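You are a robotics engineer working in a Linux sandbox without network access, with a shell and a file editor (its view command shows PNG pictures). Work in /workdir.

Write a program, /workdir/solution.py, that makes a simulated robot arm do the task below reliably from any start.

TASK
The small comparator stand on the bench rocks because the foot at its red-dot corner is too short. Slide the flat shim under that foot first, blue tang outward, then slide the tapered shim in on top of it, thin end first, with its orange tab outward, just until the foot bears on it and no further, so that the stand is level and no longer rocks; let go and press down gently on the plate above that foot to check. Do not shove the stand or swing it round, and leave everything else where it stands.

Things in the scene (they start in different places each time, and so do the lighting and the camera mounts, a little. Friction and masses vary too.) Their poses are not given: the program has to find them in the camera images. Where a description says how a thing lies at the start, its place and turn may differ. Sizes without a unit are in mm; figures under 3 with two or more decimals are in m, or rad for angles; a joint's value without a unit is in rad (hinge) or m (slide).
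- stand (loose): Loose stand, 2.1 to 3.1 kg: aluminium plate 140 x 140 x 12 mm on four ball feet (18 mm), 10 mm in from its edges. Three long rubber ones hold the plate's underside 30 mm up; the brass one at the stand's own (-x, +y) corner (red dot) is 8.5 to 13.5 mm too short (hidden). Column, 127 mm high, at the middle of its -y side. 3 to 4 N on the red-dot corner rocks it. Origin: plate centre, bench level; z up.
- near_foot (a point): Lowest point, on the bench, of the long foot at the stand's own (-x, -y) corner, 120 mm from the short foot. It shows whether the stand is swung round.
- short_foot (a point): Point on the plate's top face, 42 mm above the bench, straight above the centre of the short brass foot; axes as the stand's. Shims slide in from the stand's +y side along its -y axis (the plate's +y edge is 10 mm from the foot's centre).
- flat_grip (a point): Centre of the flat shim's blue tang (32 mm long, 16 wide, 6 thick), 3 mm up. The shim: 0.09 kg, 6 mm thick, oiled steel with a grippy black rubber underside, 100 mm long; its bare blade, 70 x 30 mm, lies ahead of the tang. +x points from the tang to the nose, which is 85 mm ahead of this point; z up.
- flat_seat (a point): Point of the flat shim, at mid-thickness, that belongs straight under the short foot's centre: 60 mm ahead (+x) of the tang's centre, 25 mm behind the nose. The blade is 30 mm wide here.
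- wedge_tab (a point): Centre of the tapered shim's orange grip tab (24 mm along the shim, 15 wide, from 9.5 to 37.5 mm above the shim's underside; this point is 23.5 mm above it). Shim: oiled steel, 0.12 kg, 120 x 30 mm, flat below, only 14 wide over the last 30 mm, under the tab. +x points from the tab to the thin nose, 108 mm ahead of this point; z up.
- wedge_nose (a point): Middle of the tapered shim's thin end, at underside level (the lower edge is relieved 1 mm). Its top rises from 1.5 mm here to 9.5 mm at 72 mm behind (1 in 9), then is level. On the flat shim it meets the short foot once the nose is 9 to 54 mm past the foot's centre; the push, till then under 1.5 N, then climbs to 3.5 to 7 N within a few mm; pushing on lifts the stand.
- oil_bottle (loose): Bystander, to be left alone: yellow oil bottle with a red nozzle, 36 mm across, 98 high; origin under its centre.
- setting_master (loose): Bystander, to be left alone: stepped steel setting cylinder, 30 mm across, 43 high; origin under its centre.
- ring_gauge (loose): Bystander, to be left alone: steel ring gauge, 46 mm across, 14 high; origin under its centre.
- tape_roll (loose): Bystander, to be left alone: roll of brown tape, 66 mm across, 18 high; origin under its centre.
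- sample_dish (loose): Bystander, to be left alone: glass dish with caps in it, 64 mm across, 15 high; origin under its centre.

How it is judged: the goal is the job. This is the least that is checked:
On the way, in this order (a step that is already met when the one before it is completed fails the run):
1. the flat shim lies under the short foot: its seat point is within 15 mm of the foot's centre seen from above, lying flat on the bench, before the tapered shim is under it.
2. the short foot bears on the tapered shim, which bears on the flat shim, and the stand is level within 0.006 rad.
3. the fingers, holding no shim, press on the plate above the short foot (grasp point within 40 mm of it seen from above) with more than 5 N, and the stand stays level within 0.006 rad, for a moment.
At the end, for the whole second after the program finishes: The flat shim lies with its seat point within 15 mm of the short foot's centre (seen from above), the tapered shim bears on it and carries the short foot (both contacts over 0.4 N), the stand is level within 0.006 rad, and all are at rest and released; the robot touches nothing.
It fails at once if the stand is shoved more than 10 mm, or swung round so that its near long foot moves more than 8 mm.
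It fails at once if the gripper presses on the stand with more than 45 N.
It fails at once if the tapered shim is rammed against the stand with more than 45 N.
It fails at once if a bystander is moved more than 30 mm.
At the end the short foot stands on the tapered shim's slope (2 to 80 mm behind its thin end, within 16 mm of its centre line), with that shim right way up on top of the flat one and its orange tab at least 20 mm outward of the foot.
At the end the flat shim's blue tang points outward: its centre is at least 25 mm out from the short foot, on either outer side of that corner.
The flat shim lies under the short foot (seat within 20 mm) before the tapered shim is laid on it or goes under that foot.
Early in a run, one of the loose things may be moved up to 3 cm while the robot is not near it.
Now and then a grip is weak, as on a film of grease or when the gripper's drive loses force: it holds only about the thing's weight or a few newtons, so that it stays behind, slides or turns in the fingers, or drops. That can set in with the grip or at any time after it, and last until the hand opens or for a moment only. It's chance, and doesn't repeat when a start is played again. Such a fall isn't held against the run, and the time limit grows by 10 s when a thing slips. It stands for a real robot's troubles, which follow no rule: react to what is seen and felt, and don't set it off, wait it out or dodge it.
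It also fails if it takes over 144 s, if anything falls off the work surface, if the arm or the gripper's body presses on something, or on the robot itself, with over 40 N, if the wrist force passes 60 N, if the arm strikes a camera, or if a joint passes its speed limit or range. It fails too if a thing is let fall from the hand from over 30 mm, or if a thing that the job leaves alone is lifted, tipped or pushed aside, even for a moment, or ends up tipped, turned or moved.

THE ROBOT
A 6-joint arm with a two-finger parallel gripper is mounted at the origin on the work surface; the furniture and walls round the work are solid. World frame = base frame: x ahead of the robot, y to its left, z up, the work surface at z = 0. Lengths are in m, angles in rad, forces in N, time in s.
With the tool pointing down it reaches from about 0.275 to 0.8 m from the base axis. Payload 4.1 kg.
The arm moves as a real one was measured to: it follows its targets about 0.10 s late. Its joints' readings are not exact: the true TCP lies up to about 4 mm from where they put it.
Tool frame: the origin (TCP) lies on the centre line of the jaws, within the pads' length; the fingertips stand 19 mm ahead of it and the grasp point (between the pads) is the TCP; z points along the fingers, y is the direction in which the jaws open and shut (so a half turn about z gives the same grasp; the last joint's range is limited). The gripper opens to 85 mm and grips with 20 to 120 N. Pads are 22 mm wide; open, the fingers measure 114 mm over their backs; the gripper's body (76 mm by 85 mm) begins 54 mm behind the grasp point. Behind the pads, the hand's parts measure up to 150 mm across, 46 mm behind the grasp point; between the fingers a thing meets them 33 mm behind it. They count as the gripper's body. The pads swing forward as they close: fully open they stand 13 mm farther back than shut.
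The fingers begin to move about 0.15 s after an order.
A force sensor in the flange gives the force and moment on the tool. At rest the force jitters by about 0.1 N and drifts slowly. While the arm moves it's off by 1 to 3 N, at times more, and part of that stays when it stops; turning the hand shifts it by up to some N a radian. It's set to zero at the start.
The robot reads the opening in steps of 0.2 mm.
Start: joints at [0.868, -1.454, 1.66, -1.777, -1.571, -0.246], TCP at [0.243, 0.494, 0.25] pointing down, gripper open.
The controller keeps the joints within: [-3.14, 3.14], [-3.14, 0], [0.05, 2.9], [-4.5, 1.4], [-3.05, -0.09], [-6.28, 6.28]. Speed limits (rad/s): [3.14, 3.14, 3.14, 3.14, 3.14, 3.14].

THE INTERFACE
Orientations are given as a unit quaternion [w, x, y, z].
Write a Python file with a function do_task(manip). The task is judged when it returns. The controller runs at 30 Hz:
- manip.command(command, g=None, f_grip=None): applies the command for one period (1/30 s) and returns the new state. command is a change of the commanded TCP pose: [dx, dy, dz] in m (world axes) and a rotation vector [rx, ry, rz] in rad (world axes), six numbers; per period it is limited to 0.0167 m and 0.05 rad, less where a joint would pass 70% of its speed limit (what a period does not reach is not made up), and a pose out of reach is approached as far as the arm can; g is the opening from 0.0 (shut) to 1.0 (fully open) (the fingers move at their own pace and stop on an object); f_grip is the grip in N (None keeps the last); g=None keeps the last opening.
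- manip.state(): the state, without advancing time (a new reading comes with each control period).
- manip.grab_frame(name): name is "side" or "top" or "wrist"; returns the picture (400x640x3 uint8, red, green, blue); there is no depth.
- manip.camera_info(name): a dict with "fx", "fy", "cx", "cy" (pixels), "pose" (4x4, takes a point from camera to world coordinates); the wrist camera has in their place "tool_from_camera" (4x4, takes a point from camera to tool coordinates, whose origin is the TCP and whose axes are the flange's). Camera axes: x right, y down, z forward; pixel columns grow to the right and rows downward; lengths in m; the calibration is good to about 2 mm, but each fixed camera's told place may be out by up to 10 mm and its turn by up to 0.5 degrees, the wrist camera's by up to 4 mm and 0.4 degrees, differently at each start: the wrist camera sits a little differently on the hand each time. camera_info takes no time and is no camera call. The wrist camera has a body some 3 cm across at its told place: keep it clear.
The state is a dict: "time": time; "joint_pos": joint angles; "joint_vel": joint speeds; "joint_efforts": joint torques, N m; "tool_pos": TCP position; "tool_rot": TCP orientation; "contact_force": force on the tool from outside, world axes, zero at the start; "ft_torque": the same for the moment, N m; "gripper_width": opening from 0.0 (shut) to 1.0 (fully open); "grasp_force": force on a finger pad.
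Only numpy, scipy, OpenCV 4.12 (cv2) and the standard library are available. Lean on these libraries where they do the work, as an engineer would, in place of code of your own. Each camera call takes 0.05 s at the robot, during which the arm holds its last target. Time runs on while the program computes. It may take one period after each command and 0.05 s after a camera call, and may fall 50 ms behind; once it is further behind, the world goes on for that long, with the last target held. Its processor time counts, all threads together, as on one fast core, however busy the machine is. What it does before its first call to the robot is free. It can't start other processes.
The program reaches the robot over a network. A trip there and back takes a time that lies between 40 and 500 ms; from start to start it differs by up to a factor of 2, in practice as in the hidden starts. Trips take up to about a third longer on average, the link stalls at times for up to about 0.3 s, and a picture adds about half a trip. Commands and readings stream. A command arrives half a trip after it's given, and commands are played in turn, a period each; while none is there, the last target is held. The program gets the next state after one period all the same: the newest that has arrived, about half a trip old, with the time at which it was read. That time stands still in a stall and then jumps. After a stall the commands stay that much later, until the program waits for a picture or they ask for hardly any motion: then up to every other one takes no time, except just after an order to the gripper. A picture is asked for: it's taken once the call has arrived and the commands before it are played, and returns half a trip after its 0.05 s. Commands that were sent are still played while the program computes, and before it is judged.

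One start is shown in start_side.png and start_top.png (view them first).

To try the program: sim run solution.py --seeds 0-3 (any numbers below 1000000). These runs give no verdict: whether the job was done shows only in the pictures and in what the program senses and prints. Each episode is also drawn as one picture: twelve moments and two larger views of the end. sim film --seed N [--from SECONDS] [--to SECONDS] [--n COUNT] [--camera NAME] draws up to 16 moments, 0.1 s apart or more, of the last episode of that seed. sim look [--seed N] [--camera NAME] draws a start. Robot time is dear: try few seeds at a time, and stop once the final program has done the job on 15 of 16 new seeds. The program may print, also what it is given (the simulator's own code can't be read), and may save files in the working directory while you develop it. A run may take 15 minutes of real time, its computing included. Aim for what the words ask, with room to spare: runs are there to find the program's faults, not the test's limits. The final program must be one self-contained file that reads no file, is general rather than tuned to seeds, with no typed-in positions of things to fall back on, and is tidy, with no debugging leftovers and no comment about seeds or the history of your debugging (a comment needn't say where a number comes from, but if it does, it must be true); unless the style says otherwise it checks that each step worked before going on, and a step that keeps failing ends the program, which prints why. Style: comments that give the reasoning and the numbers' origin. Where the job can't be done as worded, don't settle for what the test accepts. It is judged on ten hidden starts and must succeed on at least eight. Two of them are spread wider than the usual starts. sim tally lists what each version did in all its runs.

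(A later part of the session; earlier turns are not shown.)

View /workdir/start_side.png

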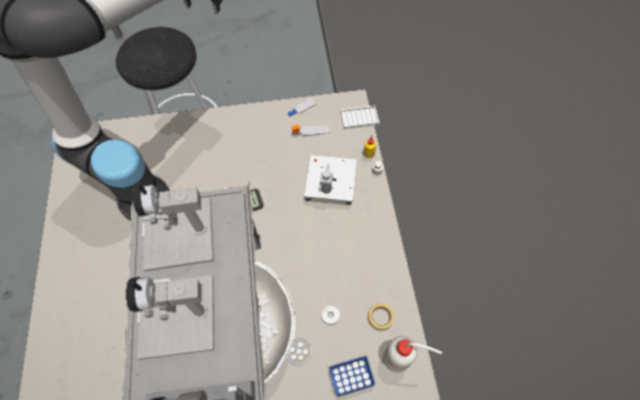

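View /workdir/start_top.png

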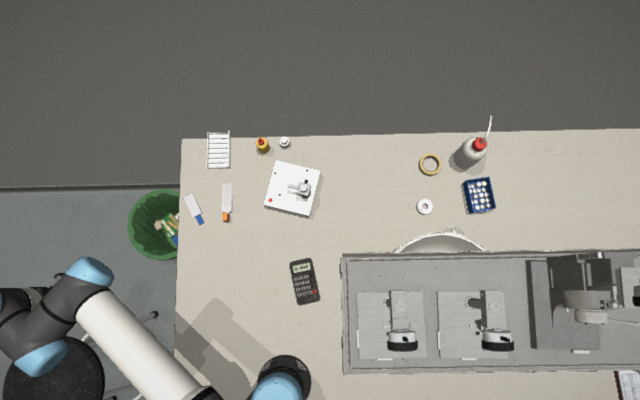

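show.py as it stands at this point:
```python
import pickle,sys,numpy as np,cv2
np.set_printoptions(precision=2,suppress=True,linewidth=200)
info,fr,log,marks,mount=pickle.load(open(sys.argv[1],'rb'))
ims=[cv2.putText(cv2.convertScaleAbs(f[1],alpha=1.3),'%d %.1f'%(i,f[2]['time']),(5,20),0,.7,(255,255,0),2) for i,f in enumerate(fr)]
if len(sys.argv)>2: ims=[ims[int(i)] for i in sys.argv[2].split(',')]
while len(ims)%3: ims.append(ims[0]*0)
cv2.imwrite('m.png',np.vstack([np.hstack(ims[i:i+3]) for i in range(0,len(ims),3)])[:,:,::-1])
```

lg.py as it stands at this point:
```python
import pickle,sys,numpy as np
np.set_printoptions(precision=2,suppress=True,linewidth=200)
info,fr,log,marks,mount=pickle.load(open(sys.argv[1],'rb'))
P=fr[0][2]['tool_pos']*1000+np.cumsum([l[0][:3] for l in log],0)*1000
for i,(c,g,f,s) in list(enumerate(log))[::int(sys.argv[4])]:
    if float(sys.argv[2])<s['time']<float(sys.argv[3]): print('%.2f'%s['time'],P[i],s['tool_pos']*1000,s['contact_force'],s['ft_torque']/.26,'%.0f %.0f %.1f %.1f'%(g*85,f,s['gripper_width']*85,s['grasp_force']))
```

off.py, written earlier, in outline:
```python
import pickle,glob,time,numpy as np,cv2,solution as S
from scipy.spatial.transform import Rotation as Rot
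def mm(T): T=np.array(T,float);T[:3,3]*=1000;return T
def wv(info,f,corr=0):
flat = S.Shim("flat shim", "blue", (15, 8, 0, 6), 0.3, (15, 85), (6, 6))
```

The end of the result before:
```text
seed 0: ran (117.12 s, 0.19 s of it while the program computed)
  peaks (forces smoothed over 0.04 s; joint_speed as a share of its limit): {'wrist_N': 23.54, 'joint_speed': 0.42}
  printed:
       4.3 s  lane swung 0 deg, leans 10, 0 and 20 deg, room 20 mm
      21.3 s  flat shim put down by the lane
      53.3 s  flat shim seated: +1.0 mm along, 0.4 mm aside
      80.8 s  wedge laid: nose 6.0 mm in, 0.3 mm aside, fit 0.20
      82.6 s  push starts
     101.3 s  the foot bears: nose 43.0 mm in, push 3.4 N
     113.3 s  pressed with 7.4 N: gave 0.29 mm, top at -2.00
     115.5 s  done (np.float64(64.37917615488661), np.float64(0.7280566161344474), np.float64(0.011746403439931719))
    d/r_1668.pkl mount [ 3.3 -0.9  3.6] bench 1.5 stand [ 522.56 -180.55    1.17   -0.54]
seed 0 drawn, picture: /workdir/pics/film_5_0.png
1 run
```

```bash
cd /workdir; python3 show.py d/r_1668.pkl; cat > pl.py <<'E'
import pickle,sys,numpy as np,cv2
info,fr,log,marks,mount=pickle.load(open(sys.argv[1],'rb'))
t=np.array([l[3]['time'] for l in log]);P=np.array([l[3]['tool_pos'] for l in log])*1000;F=np.array([l[3]['contact_force'] for l in log]);W=np.array([l[3]['gripper_width']*85 for l in log])
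t0,t1=(float(sys.argv[2]),float(sys.argv[3])) if len(sys.argv)>2 else (0,t[-1])
im=np.full((900,1900,3),255,'u1');X=lambda t:(t-t0)/(t1-t0)*1900
def pl(y,base,sc,c): cv2.polylines(im,[np.int32(np.c_[X(t),base-y*sc])],False,c)
for k in np.arange(np.ceil(t0),t1,5 if t1-t0>40 else 1): cv2.line(im,(int(X(k)),0),(int(X(k)),900),(225,)*3);cv2.putText(im,'%d'%k,(int(X(k)),895),0,.5,0)
for z in range(0,200,20): cv2.line(im,(0,450-z*2),(1900,450-z*2),(235,)*3)
for z in range(-10,25,5): cv2.line(im,(0,750-z*10),(1900,750-z*10),(235,)*3)
pl(P[:,2],450,2,(0,0,0));pl(W,450,2,(0,160,0));pl(P[:,1],250,.7,(200,0,200));pl(np.array([l[3]['grasp_force'] for l in log]),450,2,(0,160,255))
for k,c in enumerate([(0,0,255),(0,160,0),(255,0,0)]): pl(F[:,k],750,10,c)
for f in fr: cv2.circle(im,(int(X(f[2]['time'])),20),5,(0,0,255),-1)
cv2.imwrite('m2.png',im)
E
python3 pl.py d/r_1668.pkl; python3 lg.py d/r_1668.pkl 82.5 101.5 5
```

View /workdir/m.png

View /workdir/m2.png

```text
82.56 [570.19  17.26  42.59] [570.18  17.28  42.6 ] [-1.93 -8.59  1.77] [ 0.68 -0.9  -0.14] 0 45 0.0 0.0
82.71 [570.02  16.97  42.59] [570.16  17.29  42.57] [-2.2  -8.39  1.55] [ 0.73 -0.9  -0.14] 0 45 0.0 0.0
82.89 [569.59  16.26  42.59] [570.23  17.29  42.63] [-2.27 -8.33  1.78] [ 0.69 -0.91 -0.16] 0 45 0.0 0.0
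83.05 [569.42  15.97  42.59] [570.2   17.27  42.61] [-1.93 -8.37  1.87] [ 0.74 -0.86 -0.15] 0 45 0.0 0.0
83.22 [569.42  15.97  42.59] [570.16  17.26  42.59] [-1.97 -8.42  1.92] [ 0.72 -0.89 -0.14] 0 45 0.0 0.0
83.38 [569.17  15.56  42.59] [569.86  16.72  42.63] [-2.   -8.65  1.69] [ 0.73 -0.86 -0.17] 0 45 0.0 0.0
83.55 [568.76  14.86  42.59] [569.46  16.08  42.6 ] [-1.82 -8.11  2.05] [ 0.72 -0.86 -0.15] 0 45 0.0 0.0
83.72 [568.65  14.68  42.59] [569.45  16.02  42.61] [-1.89 -7.88  1.91] [ 0.78 -0.86 -0.15] 0 45 0.0 0.0
83.88 [568.61  14.62  42.59] [569.37  15.92  42.6 ] [-2.13 -8.06  1.95] [ 0.76 -0.89 -0.14] 0 45 0.0 0.0
84.04 [568.33  14.15  42.59] [569.03  15.35  42.6 ] [-1.96 -7.85  1.96] [ 1.   -0.99 -0.18] 0 45 0.0 0.1
84.20 [567.99  13.57  42.59] [568.73  14.83  42.62] [-1.65 -7.99  1.84] [ 1.04 -1.01 -0.14] 0 45 0.0 0.2
84.38 [567.9   13.43  42.59] [568.68  14.71  42.61] [-1.55 -7.81  1.55] [ 1.06 -1.07 -0.17] 0 45 0.0 0.2
84.54 [567.82  13.29  42.59] [568.55  14.56  42.58] [-1.97 -7.89  1.57] [ 1.03 -1.04 -0.11] 0 45 0.0 0.2
84.72 [567.52  12.79  42.59] [568.2   13.95  42.58] [-1.75 -7.84  1.49] [ 1.06 -1.04 -0.16] 0 45 0.0 0.2
84.88 [567.23  12.3   42.59] [567.95  13.53  42.59] [-1.89 -8.24  1.83] [ 1.03 -0.98 -0.15] 0 45 0.0 0.2
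85.05 [567.14  12.16  42.59] [567.92  13.47  42.61] [-1.8  -8.33  1.31] [ 0.97 -1.05 -0.2 ] 0 45 0.0 0.2
85.22 [567.05  12.01  42.59] [567.72  13.17  42.61] [-1.84 -7.89  1.62] [ 1.04 -1.05 -0.13] 0 45 0.0 0.2
85.38 [566.72  11.45  42.59] [567.42  12.66  42.57] [-1.93 -7.98  1.64] [ 0.99 -1.02 -0.12] 0 45 0.0 0.2
85.53 [566.49  11.07  42.59] [567.22  12.3   42.59] [-1.66 -8.45  1.24] [ 0.99 -1.03 -0.13] 0 45 0.0 0.2
85.72 [566.38  10.88  42.59] [567.15  12.17  42.62] [-1.68 -8.19  1.35] [ 0.96 -1.04 -0.18] 0 45 0.0 0.2
85.89 [566.19  10.56  42.59] [566.88  11.74  42.58] [-1.98 -8.11  1.05] [ 1.03 -1.02 -0.2 ] 0 45 0.0 0.2
86.05 [565.97  10.18  42.59] [566.62  11.32  42.56] [-2.02 -7.81  1.15] [ 1.02 -1.   -0.14] 0 45 0.0 0.2
86.22 [565.72   9.77  42.59] [566.46  11.    42.58] [-1.7  -7.71  1.15] [ 1.05 -1.06 -0.13] 0 45 0.0 0.2
86.38 [565.61   9.59  42.59] [566.35  10.84  42.59] [-1.4  -7.8   1.27] [ 1.08 -1.07 -0.13] 0 45 0.0 0.2
86.56 [565.41   9.25  42.59] [566.1   10.38  42.6 ] [-1.32 -7.82  1.16] [ 1.06 -1.04 -0.15] 0 45 0.0 0.2
86.71 [565.15   8.82  42.59] [565.87  10.05  42.58] [-1.66 -8.06  1.22] [ 1.03 -1.07 -0.15] 0 45 0.0 0.2
86.88 [564.94   8.46  42.59] [565.73   9.74  42.63] [-1.92 -7.84  1.32] [ 1.04 -1.03 -0.15] 0 45 0.0 0.2
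87.05 [564.84   8.3   42.59] [565.55   9.53  42.59] [-1.85 -7.9   1.34] [ 1.02 -1.01 -0.13] 0 45 0.0 0.2
87.22 [564.58   7.86  42.59] [565.31   9.1   42.6 ] [-2.06 -7.85  1.2 ] [ 1.04 -1.01 -0.14] 0 45 0.0 0.2
87.38 [564.38   7.52  42.59] [565.07   8.71  42.59] [-2.02 -7.93  0.84] [ 1.04 -1.02 -0.17] 0 45 0.0 0.2
87.55 [564.19   7.21  42.59] [564.94   8.48  42.56] [-2.07 -8.31  1.13] [ 1.03 -1.   -0.14] 0 45 0.0 0.2
87.72 [564.06   6.99  42.59] [564.76   8.2   42.6 ] [-1.9  -7.84  1.02] [ 1.04 -1.05 -0.14] 0 45 0.0 0.2
87.88 [563.79   6.53  42.59] [564.54   7.75  42.61] [-2.03 -8.4   1.35] [ 1.   -0.99 -0.14] 0 45 0.0 0.1
88.06 [563.6    6.21  42.59] [564.29   7.39  42.6 ] [-1.92 -8.35  1.24] [ 0.99 -1.03 -0.13] 0 45 0.0 0.1
88.22 [563.42   5.92  42.59] [564.15   7.17  42.58] [-1.77 -8.21  1.25] [ 1.03 -1.02 -0.14] 0 45 0.0 0.1
88.37 [563.27   5.67  42.59] [563.99   6.88  42.59] [-1.92 -8.1   1.31] [ 1.04 -1.01 -0.15] 0 45 0.0 0.1
88.54 [563.04   5.27  42.59] [563.74   6.45  42.6 ] [-2.06 -7.95  1.4 ] [ 1.05 -1.04 -0.14] 0 45 0.0 0.1
88.71 [562.78   4.83  42.59] [563.52   6.11  42.59] [-1.83 -7.8   1.15] [ 1.06 -1.01 -0.16] 0 45 0.0 0.1
88.88 [562.65   4.62  42.59] [563.39   5.87  42.6 ] [-1.87 -7.89  1.12] [ 1.06 -1.01 -0.19] 0 45 0.0 0.1
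89.05 [562.48   4.33  42.59] [563.19   5.53  42.62] [-1.96 -7.69  1.54] [ 1.03 -1.   -0.18] 0 45 0.0 0.1
89.22 [562.21   3.88  42.59] [562.92   5.1   42.61] [-1.96 -8.27  1.42] [ 1.03 -1.03 -0.17] 0 45 0.0 0.1
89.37 [562.01   3.54  42.59] [562.76   4.85  42.58] [-1.96 -7.86  0.86] [ 1.04 -1.06 -0.17] 0 45 0.0 0.1
89.56 [561.84   3.27  42.59] [562.6    4.54  42.59] [-1.8  -7.94  1.15] [ 1.08 -1.04 -0.16] 0 45 0.0 0.1
89.72 [561.66   2.95  42.59] [562.38   4.16  42.59] [-1.69 -7.9   0.78] [ 1.03 -1.07 -0.15] 0 45 0.0 0.1
89.88 [561.4    2.52  42.59] [562.11   3.79  42.57] [-1.91 -8.07  1.14] [ 1.08 -1.04 -0.16] 0 45 0.0 0.1
90.04 [561.23   2.23  42.59] [561.96   3.47  42.6 ] [-1.99 -7.71  0.99] [ 1.08 -1.01 -0.17] 0 45 0.0 0.1
90.22 [561.06   1.95  42.59] [561.78   3.19  42.59] [-2.08 -7.58  1.23] [ 1.08 -1.04 -0.18] 0 45 0.0 0.1
90.38 [560.85   1.61  42.59] [561.54   2.8   42.59] [-2.51 -7.51  1.51] [ 1.05 -1.02 -0.17] 0 45 0.0 0.1
90.55 [560.62   1.22  42.59] [561.33   2.47  42.57] [-2.   -7.87  0.87] [ 1.08 -1.01 -0.16] 0 45 0.0 0.1
90.72 [560.44   0.91  42.59] [561.18   2.14  42.6 ] [-2.39 -7.94  0.89] [ 1.12 -0.99 -0.17] 0 45 0.0 0.1
90.88 [560.25   0.6   42.59] [560.98   1.88  42.56] [-2.2  -8.02  0.84] [ 1.08 -0.98 -0.17] 0 45 0.0 0.1
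91.06 [560.01   0.19  42.59] [560.75   1.43  42.6 ] [-2.12 -8.11  1.17] [ 1.11 -1.   -0.2 ] 0 45 0.0 0.1
91.20 [559.84  -0.08  42.59] [560.59   1.14  42.58] [-2.31 -8.06  1.21] [ 1.09 -0.94 -0.15] 0 45 0.0 0.1
91.39 [559.64  -0.42  42.59] [560.37   0.83  42.61] [-2.16 -8.07  1.33] [ 1.03 -1.   -0.21] 0 45 0.0 0.1
91.53 [559.46  -0.73  42.59] [560.18   0.48  42.58] [-2.1  -8.01  1.52] [ 1.02 -1.02 -0.16] 0 45 0.0 0.1
91.71 [559.22  -1.14  42.59] [559.93   0.16  42.57] [-2.11 -7.72  1.33] [ 1.05 -1.03 -0.18] 0 45 0.0 0.1
91.88 [559.05  -1.42  42.59] [559.76  -0.21  42.58] [-2.03 -8.43  1.2 ] [ 1.   -0.99 -0.15] 0 45 0.0 0.1
92.06 [558.85  -1.75  42.59] [559.59  -0.52  42.6 ] [-2.04 -8.06  0.98] [ 1.04 -1.04 -0.17] 0 45 0.0 0.1
92.13 [558.72  -1.97  42.59] [559.5   -0.67  42.61] [-1.94 -8.16  1.12] [ 1.12 -1.02 -0.16] 0 45 0.0 0.1
92.38 [558.72  -1.97  42.59] [559.14  -1.19  42.57] [-1.8  -7.39  0.88] [ 1.12 -1.07 -0.12] 0 45 0.0 0.1
92.54 [558.29  -2.68  42.59] [559.04  -1.43  42.6 ] [-1.98 -7.87  1.29] [ 1.07 -1.1  -0.13] 0 45 0.0 0.1
92.70 [558.24  -2.77  42.59] [558.96  -1.51  42.59] [-1.64 -7.79  0.86] [ 1.08 -1.04 -0.16] 0 45 0.0 0.1
92.88 [558.01  -3.17  42.59] [558.75  -1.89  42.58] [-1.64 -7.92  1.38] [ 1.06 -1.05 -0.13] 0 45 0.0 0.1
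93.03 [557.83  -3.46  42.59] [558.58  -2.23  42.6 ] [-1.82 -7.76  1.37] [ 1.07 -1.06 -0.17] 0 45 0.0 0.1
93.22 [557.53  -3.97  42.59] [558.27  -2.68  42.56] [-1.85 -8.    0.77] [ 1.05 -1.05 -0.14] 0 45 0.0 0.1
93.38 [557.44  -4.12  42.59] [558.16  -2.87  42.59] [-1.86 -8.14  0.78] [ 1.08 -1.09 -0.14] 0 45 0.0 0.1
93.54 [557.25  -4.43  42.59] [558.01  -3.17  42.59] [-1.67 -8.02  0.83] [ 1.1  -1.04 -0.15] 0 45 0.0 0.1
93.72 [557.    -4.85  42.59] [557.68  -3.67  42.58] [-1.95 -7.97  1.09] [ 1.04 -1.02 -0.19] 0 45 0.0 0.1
93.88 [556.77  -5.24  42.59] [557.53  -3.95  42.6 ] [-1.78 -8.22  1.04] [ 1.07 -1.06 -0.16] 0 45 0.0 0.1
94.04 [556.65  -5.44  42.59] [557.37  -4.24  42.6 ] [-2.01 -8.26  1.67] [ 1.   -1.04 -0.14] 0 45 0.0 0.1
94.22 [556.45  -5.77  42.59] [557.15  -4.56  42.57] [-1.75 -8.36  1.89] [ 0.99 -1.02 -0.16] 0 45 0.0 0.1
94.38 [556.16  -6.26  42.59] [556.88  -5.03  42.58] [-1.62 -8.15  1.85] [ 0.96 -1.05 -0.13] 0 45 0.0 0.1
94.53 [556.    -6.53  42.59] [556.76  -5.24  42.58] [-2.   -8.08  1.65] [ 1.01 -1.05 -0.15] 0 45 0.0 0.1
94.71 [555.83  -6.81  42.59] [556.59  -5.55  42.6 ] [-1.62 -8.05  1.32] [ 1.03 -1.05 -0.15] 0 45 0.0 0.1
94.88 [555.66  -7.11  42.59] [556.39  -5.88  42.59] [-1.84 -7.66  1.43] [ 1.04 -1.08 -0.16] 0 45 0.0 0.1
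95.06 [555.4   -7.54  42.59] [556.09  -6.34  42.6 ] [-1.9  -8.11  1.46] [ 1.02 -1.03 -0.13] 0 45 0.0 0.1
95.22 [555.24  -7.81  42.59] [555.98  -6.54  42.59] [-1.8  -7.95  0.87] [ 1.04 -1.08 -0.15] 0 45 0.0 0.1
95.37 [555.04  -8.14  42.59] [555.79  -6.86  42.58] [-1.99 -8.35  1.2 ] [ 1.   -0.99 -0.16] 0 45 0.0 0.1
95.55 [554.85  -8.45  42.59] [555.54  -7.26  42.58] [-2.25 -8.13  1.34] [ 1.03 -1.03 -0.15] 0 45 0.0 0.1
95.72 [554.63  -8.83  42.59] [555.33  -7.6   42.58] [-1.84 -8.22  1.29] [ 1.01 -1.05 -0.15] 0 45 0.0 0.1
95.88 [554.48  -9.09  42.59] [555.2   -7.85  42.59] [-2.14 -8.17  1.27] [ 1.03 -1.05 -0.15] 0 45 0.0 0.1
96.05 [554.27  -9.43  42.59] [555.01  -8.18  42.6 ] [-1.87 -8.14  1.31] [ 1.04 -1.   -0.18] 0 45 0.0 0.1
96.22 [554.05  -9.8   42.59] [554.79  -8.6   42.63] [-1.88 -8.5   1.31] [ 0.98 -1.02 -0.17] 0 45 0.0 0.1
96.39 [553.83 -10.17  42.59] [554.53  -8.95  42.58] [-1.81 -8.15  1.03] [ 1.01 -1.04 -0.2 ] 0 45 0.0 0.1
96.54 [553.66 -10.45  42.59] [554.4   -9.21  42.6 ] [-2.06 -8.27  1.13] [ 1.04 -0.98 -0.16] 0 45 0.0 0.1
96.69 [553.45 -10.81  42.59] [554.23  -9.51  42.59] [-2.36 -8.16  1.19] [ 1.02 -1.02 -0.19] 0 45 0.0 0.1
96.88 [553.25 -11.15  42.59] [553.97  -9.91  42.61] [-2.1  -7.81  0.87] [ 1.06 -1.   -0.17] 0 45 0.0 0.1
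97.06 [553.05 -11.48  42.59] [553.78 -10.24  42.61] [-1.99 -7.79  1.22] [ 0.98 -1.09 -0.12] 0 45 0.0 0.1
97.22 [552.86 -11.8   42.59] [553.57 -10.56  42.59] [-1.68 -8.18  1.26] [ 1.04 -1.07 -0.1 ] 0 45 0.0 0.1
97.38 [552.66 -12.14  42.59] [553.39 -10.89  42.59] [-1.69 -8.05  1.34] [ 1.06 -1.09 -0.15] 0 45 0.0 0.2
97.55 [552.45 -12.48  42.59] [553.18 -11.23  42.6 ] [-1.5  -7.8   1.74] [ 1.18 -1.18 -0.15] 0 45 0.0 0.2
97.72 [552.27 -12.79  42.59] [552.99 -11.52  42.57] [-1.53 -7.61  1.64] [ 1.27 -1.24 -0.1 ] 0 45 0.0 0.3
97.88 [552.1  -13.08  42.59] [552.81 -11.81  42.57] [-1.38 -7.6   1.44] [ 1.37 -1.26 -0.17] 0 45 0.0 0.3
98.05 [551.92 -13.37  42.59] [552.61 -12.19  42.58] [-1.16 -7.17  1.03] [ 1.48 -1.35 -0.14] 0 45 0.0 0.4
98.22 [551.7  -13.74  42.59] [552.41 -12.51  42.58] [-1.11 -7.44  1.12] [ 1.58 -1.4  -0.09] 0 45 0.0 0.5
98.37 [551.54 -14.02  42.59] [552.29 -12.77  42.61] [-0.98 -7.28  1.37] [ 1.67 -1.46 -0.13] 0 45 0.0 0.5
98.55 [551.36 -14.32  42.59] [552.03 -13.09  42.54] [-0.51 -7.06  1.12] [ 1.8  -1.55 -0.13] 0 45 0.0 0.6
98.71 [551.14 -14.67  42.59] [551.88 -13.38  42.6 ] [-0.88 -6.81  1.11] [ 1.9  -1.59 -0.11] 0 45 0.0 0.6
98.89 [550.96 -14.99  42.59] [551.66 -13.73  42.59] [-1.09 -6.7   1.44] [ 2.05 -1.65 -0.16] 0 45 0.0 0.7
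99.04 [550.82 -15.22  42.59] [551.53 -13.99  42.58] [-0.96 -6.94  1.25] [ 2.15 -1.74 -0.14] 0 45 0.0 0.8
99.22 [550.65 -15.5   42.59] [551.33 -14.29  42.6 ] [-0.87 -6.88  1.55] [ 2.22 -1.79 -0.16] 0 45 0.0 0.8
99.38 [550.47 -15.8   42.59] [551.17 -14.61  42.6 ] [-0.72 -6.83  1.52] [ 2.34 -1.78 -0.15] 0 45 0.0 0.9
99.54 [550.26 -16.16  42.59] [550.97 -14.87  42.58] [-0.66 -6.87  1.58] [ 2.45 -1.9  -0.13] 0 45 0.0 1.0
99.72 [550.11 -16.41  42.59] [550.82 -15.12  42.59] [-1.04 -6.38  1.29] [ 2.51 -1.96 -0.09] 0 45 0.0 1.0
99.87 [549.96 -16.67  42.59] [550.67 -15.42  42.57] [-0.85 -7.02  1.54] [ 2.6  -2.01 -0.14] 0 45 0.0 1.1
100.05 [549.75 -17.01  42.59] [550.48 -15.77  42.6 ] [-0.52 -6.33  1.35] [ 2.77 -2.1  -0.18] 0 45 0.0 1.2
100.20 [549.59 -17.28  42.59] [550.33 -15.97  42.61] [-0.55 -6.57  0.99] [ 2.88 -2.12 -0.15] 0 45 0.0 1.2
100.39 [549.47 -17.48  42.59] [550.14 -16.28  42.59] [-0.41 -6.53  1.12] [ 2.93 -2.19 -0.18] 0 45 0.0 1.3
100.55 [549.31 -17.75  42.59] [550.   -16.5   42.59] [-0.53 -5.73  1.44] [ 3.07 -2.26 -0.16] 0 45 0.0 1.3
100.72 [549.22 -17.9   42.59] [549.8  -16.84  42.57] [-0.67 -5.8   1.05] [ 3.18 -2.33 -0.18] 0 45 0.0 1.4
100.89 [549.22 -17.9   42.59] [549.66 -17.09  42.63] [-0.49 -5.72  1.26] [ 3.37 -2.4  -0.17] 0 45 0.0 1.5
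101.05 [549.22 -17.9   42.59] [549.48 -17.33  42.57] [-0.38 -5.69  1.21] [ 3.42 -2.45 -0.14] 0 45 0.0 1.6
101.22 [549.22 -17.9   42.59] [549.36 -17.55  42.56] [ 0.   -5.61  1.59] [ 3.47 -2.56 -0.12] 0 45 0.0 1.6
101.38 [550.3  -16.09  42.59] [549.34 -17.6   42.59] [ 0.09 -5.83  1.15] [ 3.51 -2.55 -0.11] 0 45 0.0 1.6
```

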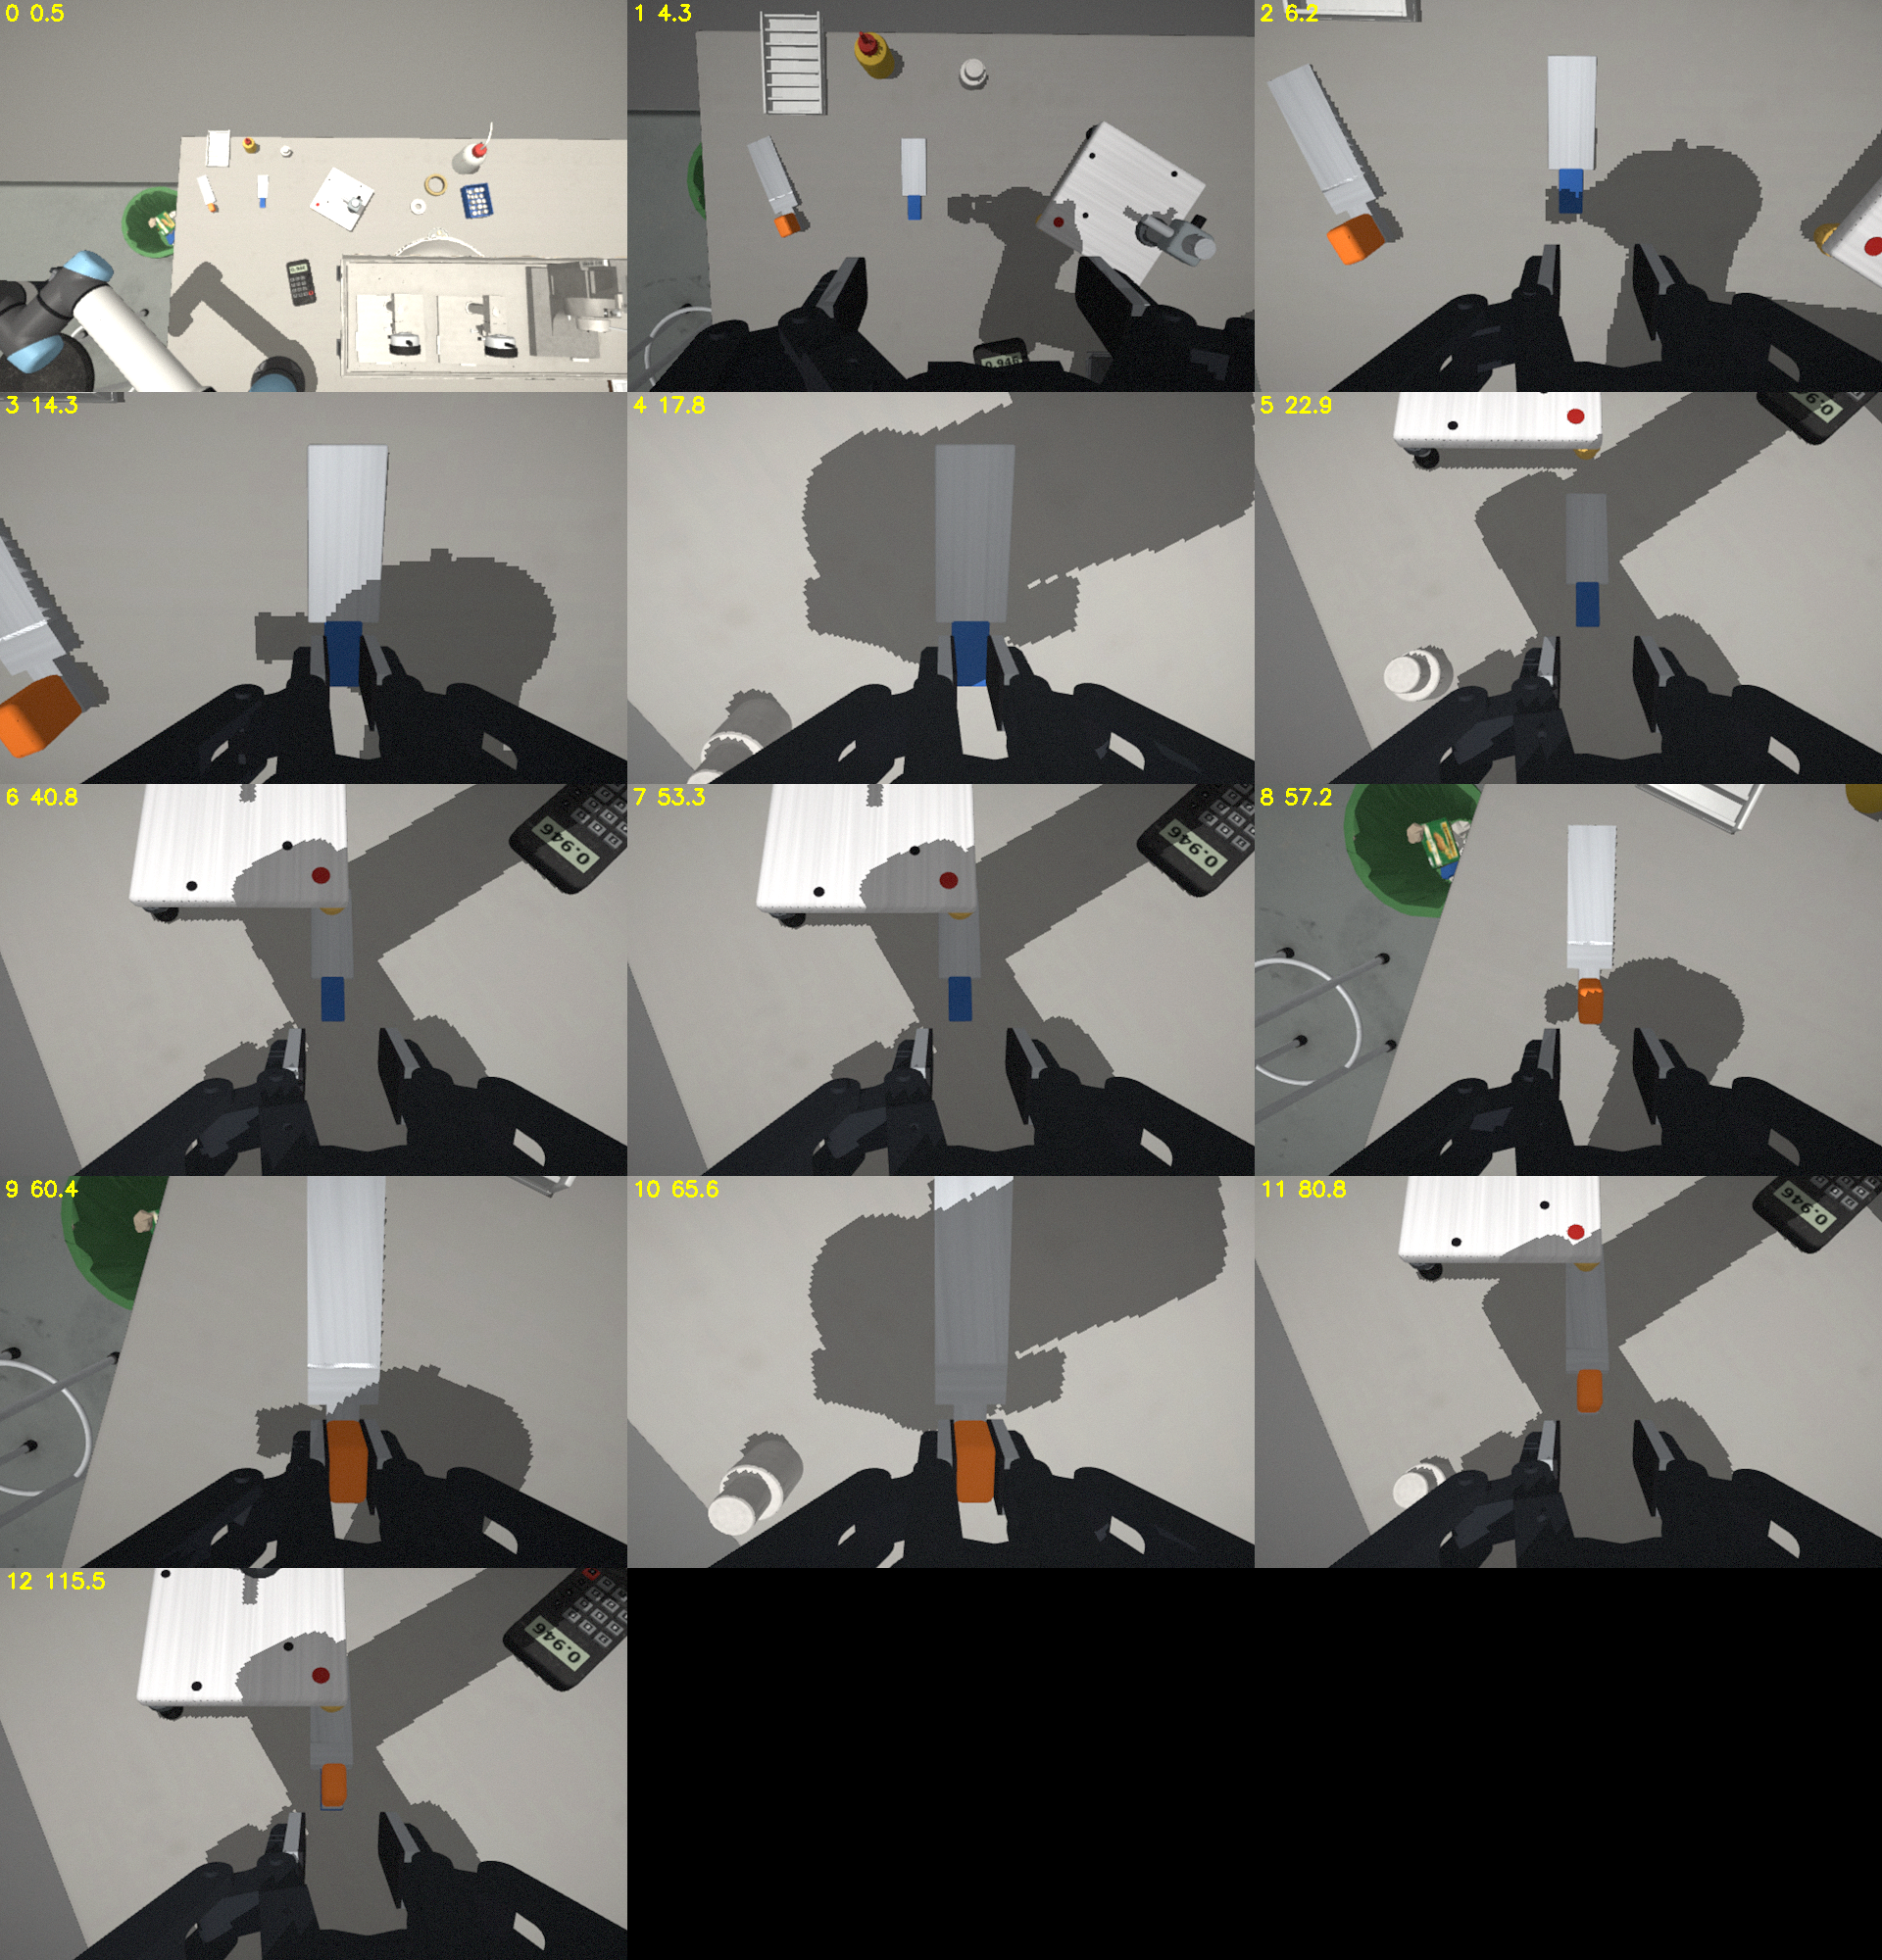

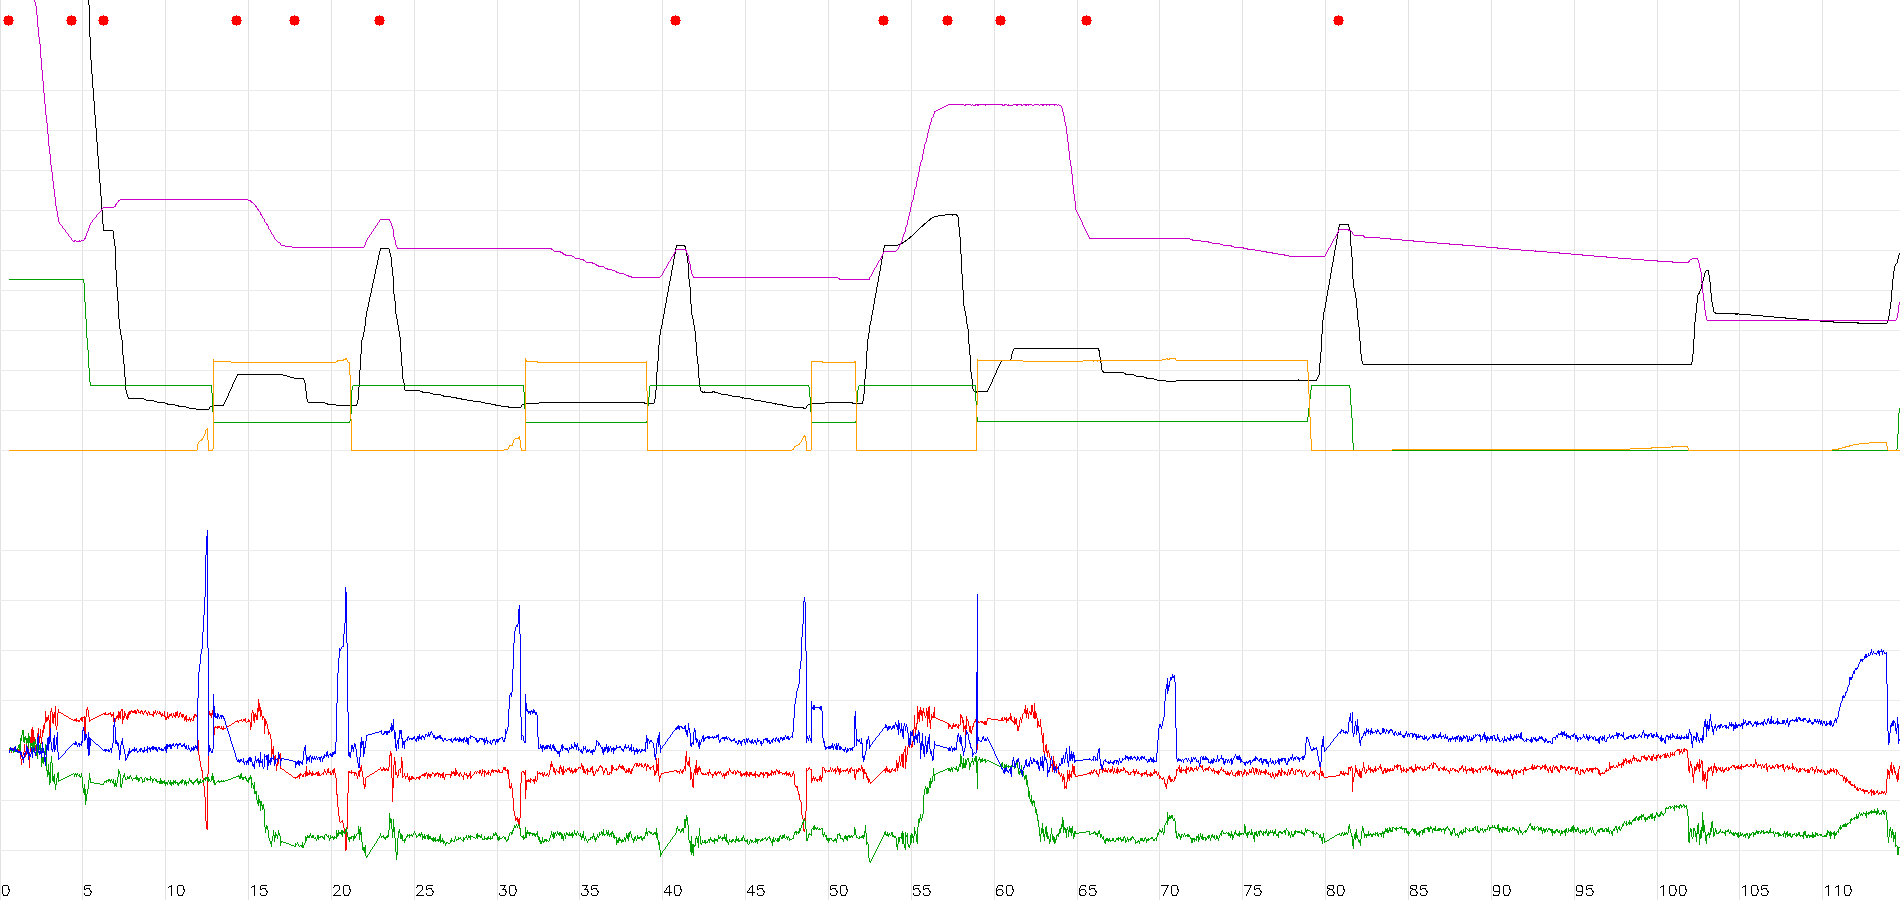

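```bash
cd /workdir; mkdir -p d/wr; for s in $(seq 0 49); do f=$(sim look --seed $s --camera wrist | awk '{print $2}'); mv $f d/wr/$s.png; done; cat > o3.py <<'E'
from off import *
info,fr,log,marks,mount=pickle.load(open('d/r_668.pkl','rb'))
C=np.array([S.mount_correction(cv2.imread(f'd/wr/{s}.png')[...,::-1].copy(),info['wrist'],mm(info['wrist']['tool_from_camera'])) for s in range(50)])
print(C.T);C=C[C.any(1)];print(len(C),C.mean(0),C.std(0),C.min(0),C.max(0))
g=np.array([[l[3]['time'],l[1]*85,l[2],l[3]['gripper_width']*85,l[3]['grasp_force']] for l in log])
for k in np.flatnonzero((g[1:,1]>1)&(g[:-1,1]<1)): print(g[k-3:k+24,4].round())
E
python3 o3.py
```

```text
[[ 3.11  2.45  4.04  0.85  0.46 -1.33  1.18  1.33  1.86  0.9   3.43  4.2  -0.09  1.12  2.63  0.53  2.63 -0.91  3.09  1.91  0.9  -0.04  2.48  2.25 -1.44  2.73  3.91  1.21 -0.25  3.14  3.47 -0.56
   0.99 -1.92  3.34  3.56  1.08  2.46  2.73  0.05  1.9  -0.9   1.3  -1.25  1.47  3.34 -0.95 -0.01 -1.63 -0.32]
 [-0.89  2.97 -0.31  0.18  0.27 -0.71 -0.89  1.39  1.59 -1.34  2.83 -0.89  0.57 -1.75 -0.62  3.83  0.9   0.87 -0.35  2.23  0.14  0.15 -0.22 -0.14  3.33  2.79  1.09 -2.1   1.98  0.    0.24 -2.63
   0.74  0.15  1.84 -0.41 -1.19  1.27 -0.46 -1.4   3.01  0.33  1.88  0.33  2.8   0.51  0.6   0.83  2.65 -1.08]
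 [ 3.56  2.7   2.    3.47 -1.94 -0.73  5.03  2.86  3.09  2.88  0.09  1.2   4.17  3.79  2.77  4.17  4.57  4.16  5.36  2.03  3.35  2.65  0.76  5.84 -0.46  2.55  3.65  0.27 -0.28  4.38  0.48  1.91
   3.61  0.18  3.06 -0.66 -0.4  -0.61  3.46  1.48 -1.3   4.61  1.99  2.07  4.85  1.22  1.37 -1.36 -0.53  1.84]]
50 [1.33 0.54 2.1 ] [1.68 1.5  1.98] [-1.92 -2.63 -1.94] [4.2  3.83 5.84]
[78. 78. 78. 78. 78. 78. 78. 23.  8.  8.  7.  7.  7.  7.  7.  7.  7.  7.  7. 24. 24. 24. 24. 12.  0.  0.  0.]
[78. 78. 78. 78. 78. 78. 78. 78. 78. 78. 78. 78. 78. 78. 78. 78. 78. 78. 78. 78. 78. 78. 78. 78.  0.  0.  0.]
[78. 78. 78. 78. 78. 78. 78. 78. 78. 78. 78. 78. 78. 78. 78. 78. 78. 78. 78. 78. 78. 78. 78. 22.  0.  0.  0.]
[78. 78. 78. 78. 78. 78. 78. 78. 78. 78. 78. 78. 78. 78. 78. 78. 78. 78. 78. 78. 78. 78. 78. 43.  0.  0.  0.]
[78. 78. 78. 78. 78. 78. 78. 78. 78. 78. 78. 78. 78. 78. 78. 78. 78. 78. 78. 78. 78. 78. 78. 22.  0.  0.  0.]
[78. 78. 78. 78. 78. 78. 78. 78. 78. 78. 78. 78. 78. 78. 78. 78. 78. 78. 78. 78. 78. 78. 78. 63. 22.  0.  0.]
[78. 78. 78. 78. 78. 78. 78. 78. 78. 78. 78. 78. 78. 78. 78. 78. 78. 78. 78. 78. 78. 78. 78. 78. 78. 78. 78.]
```

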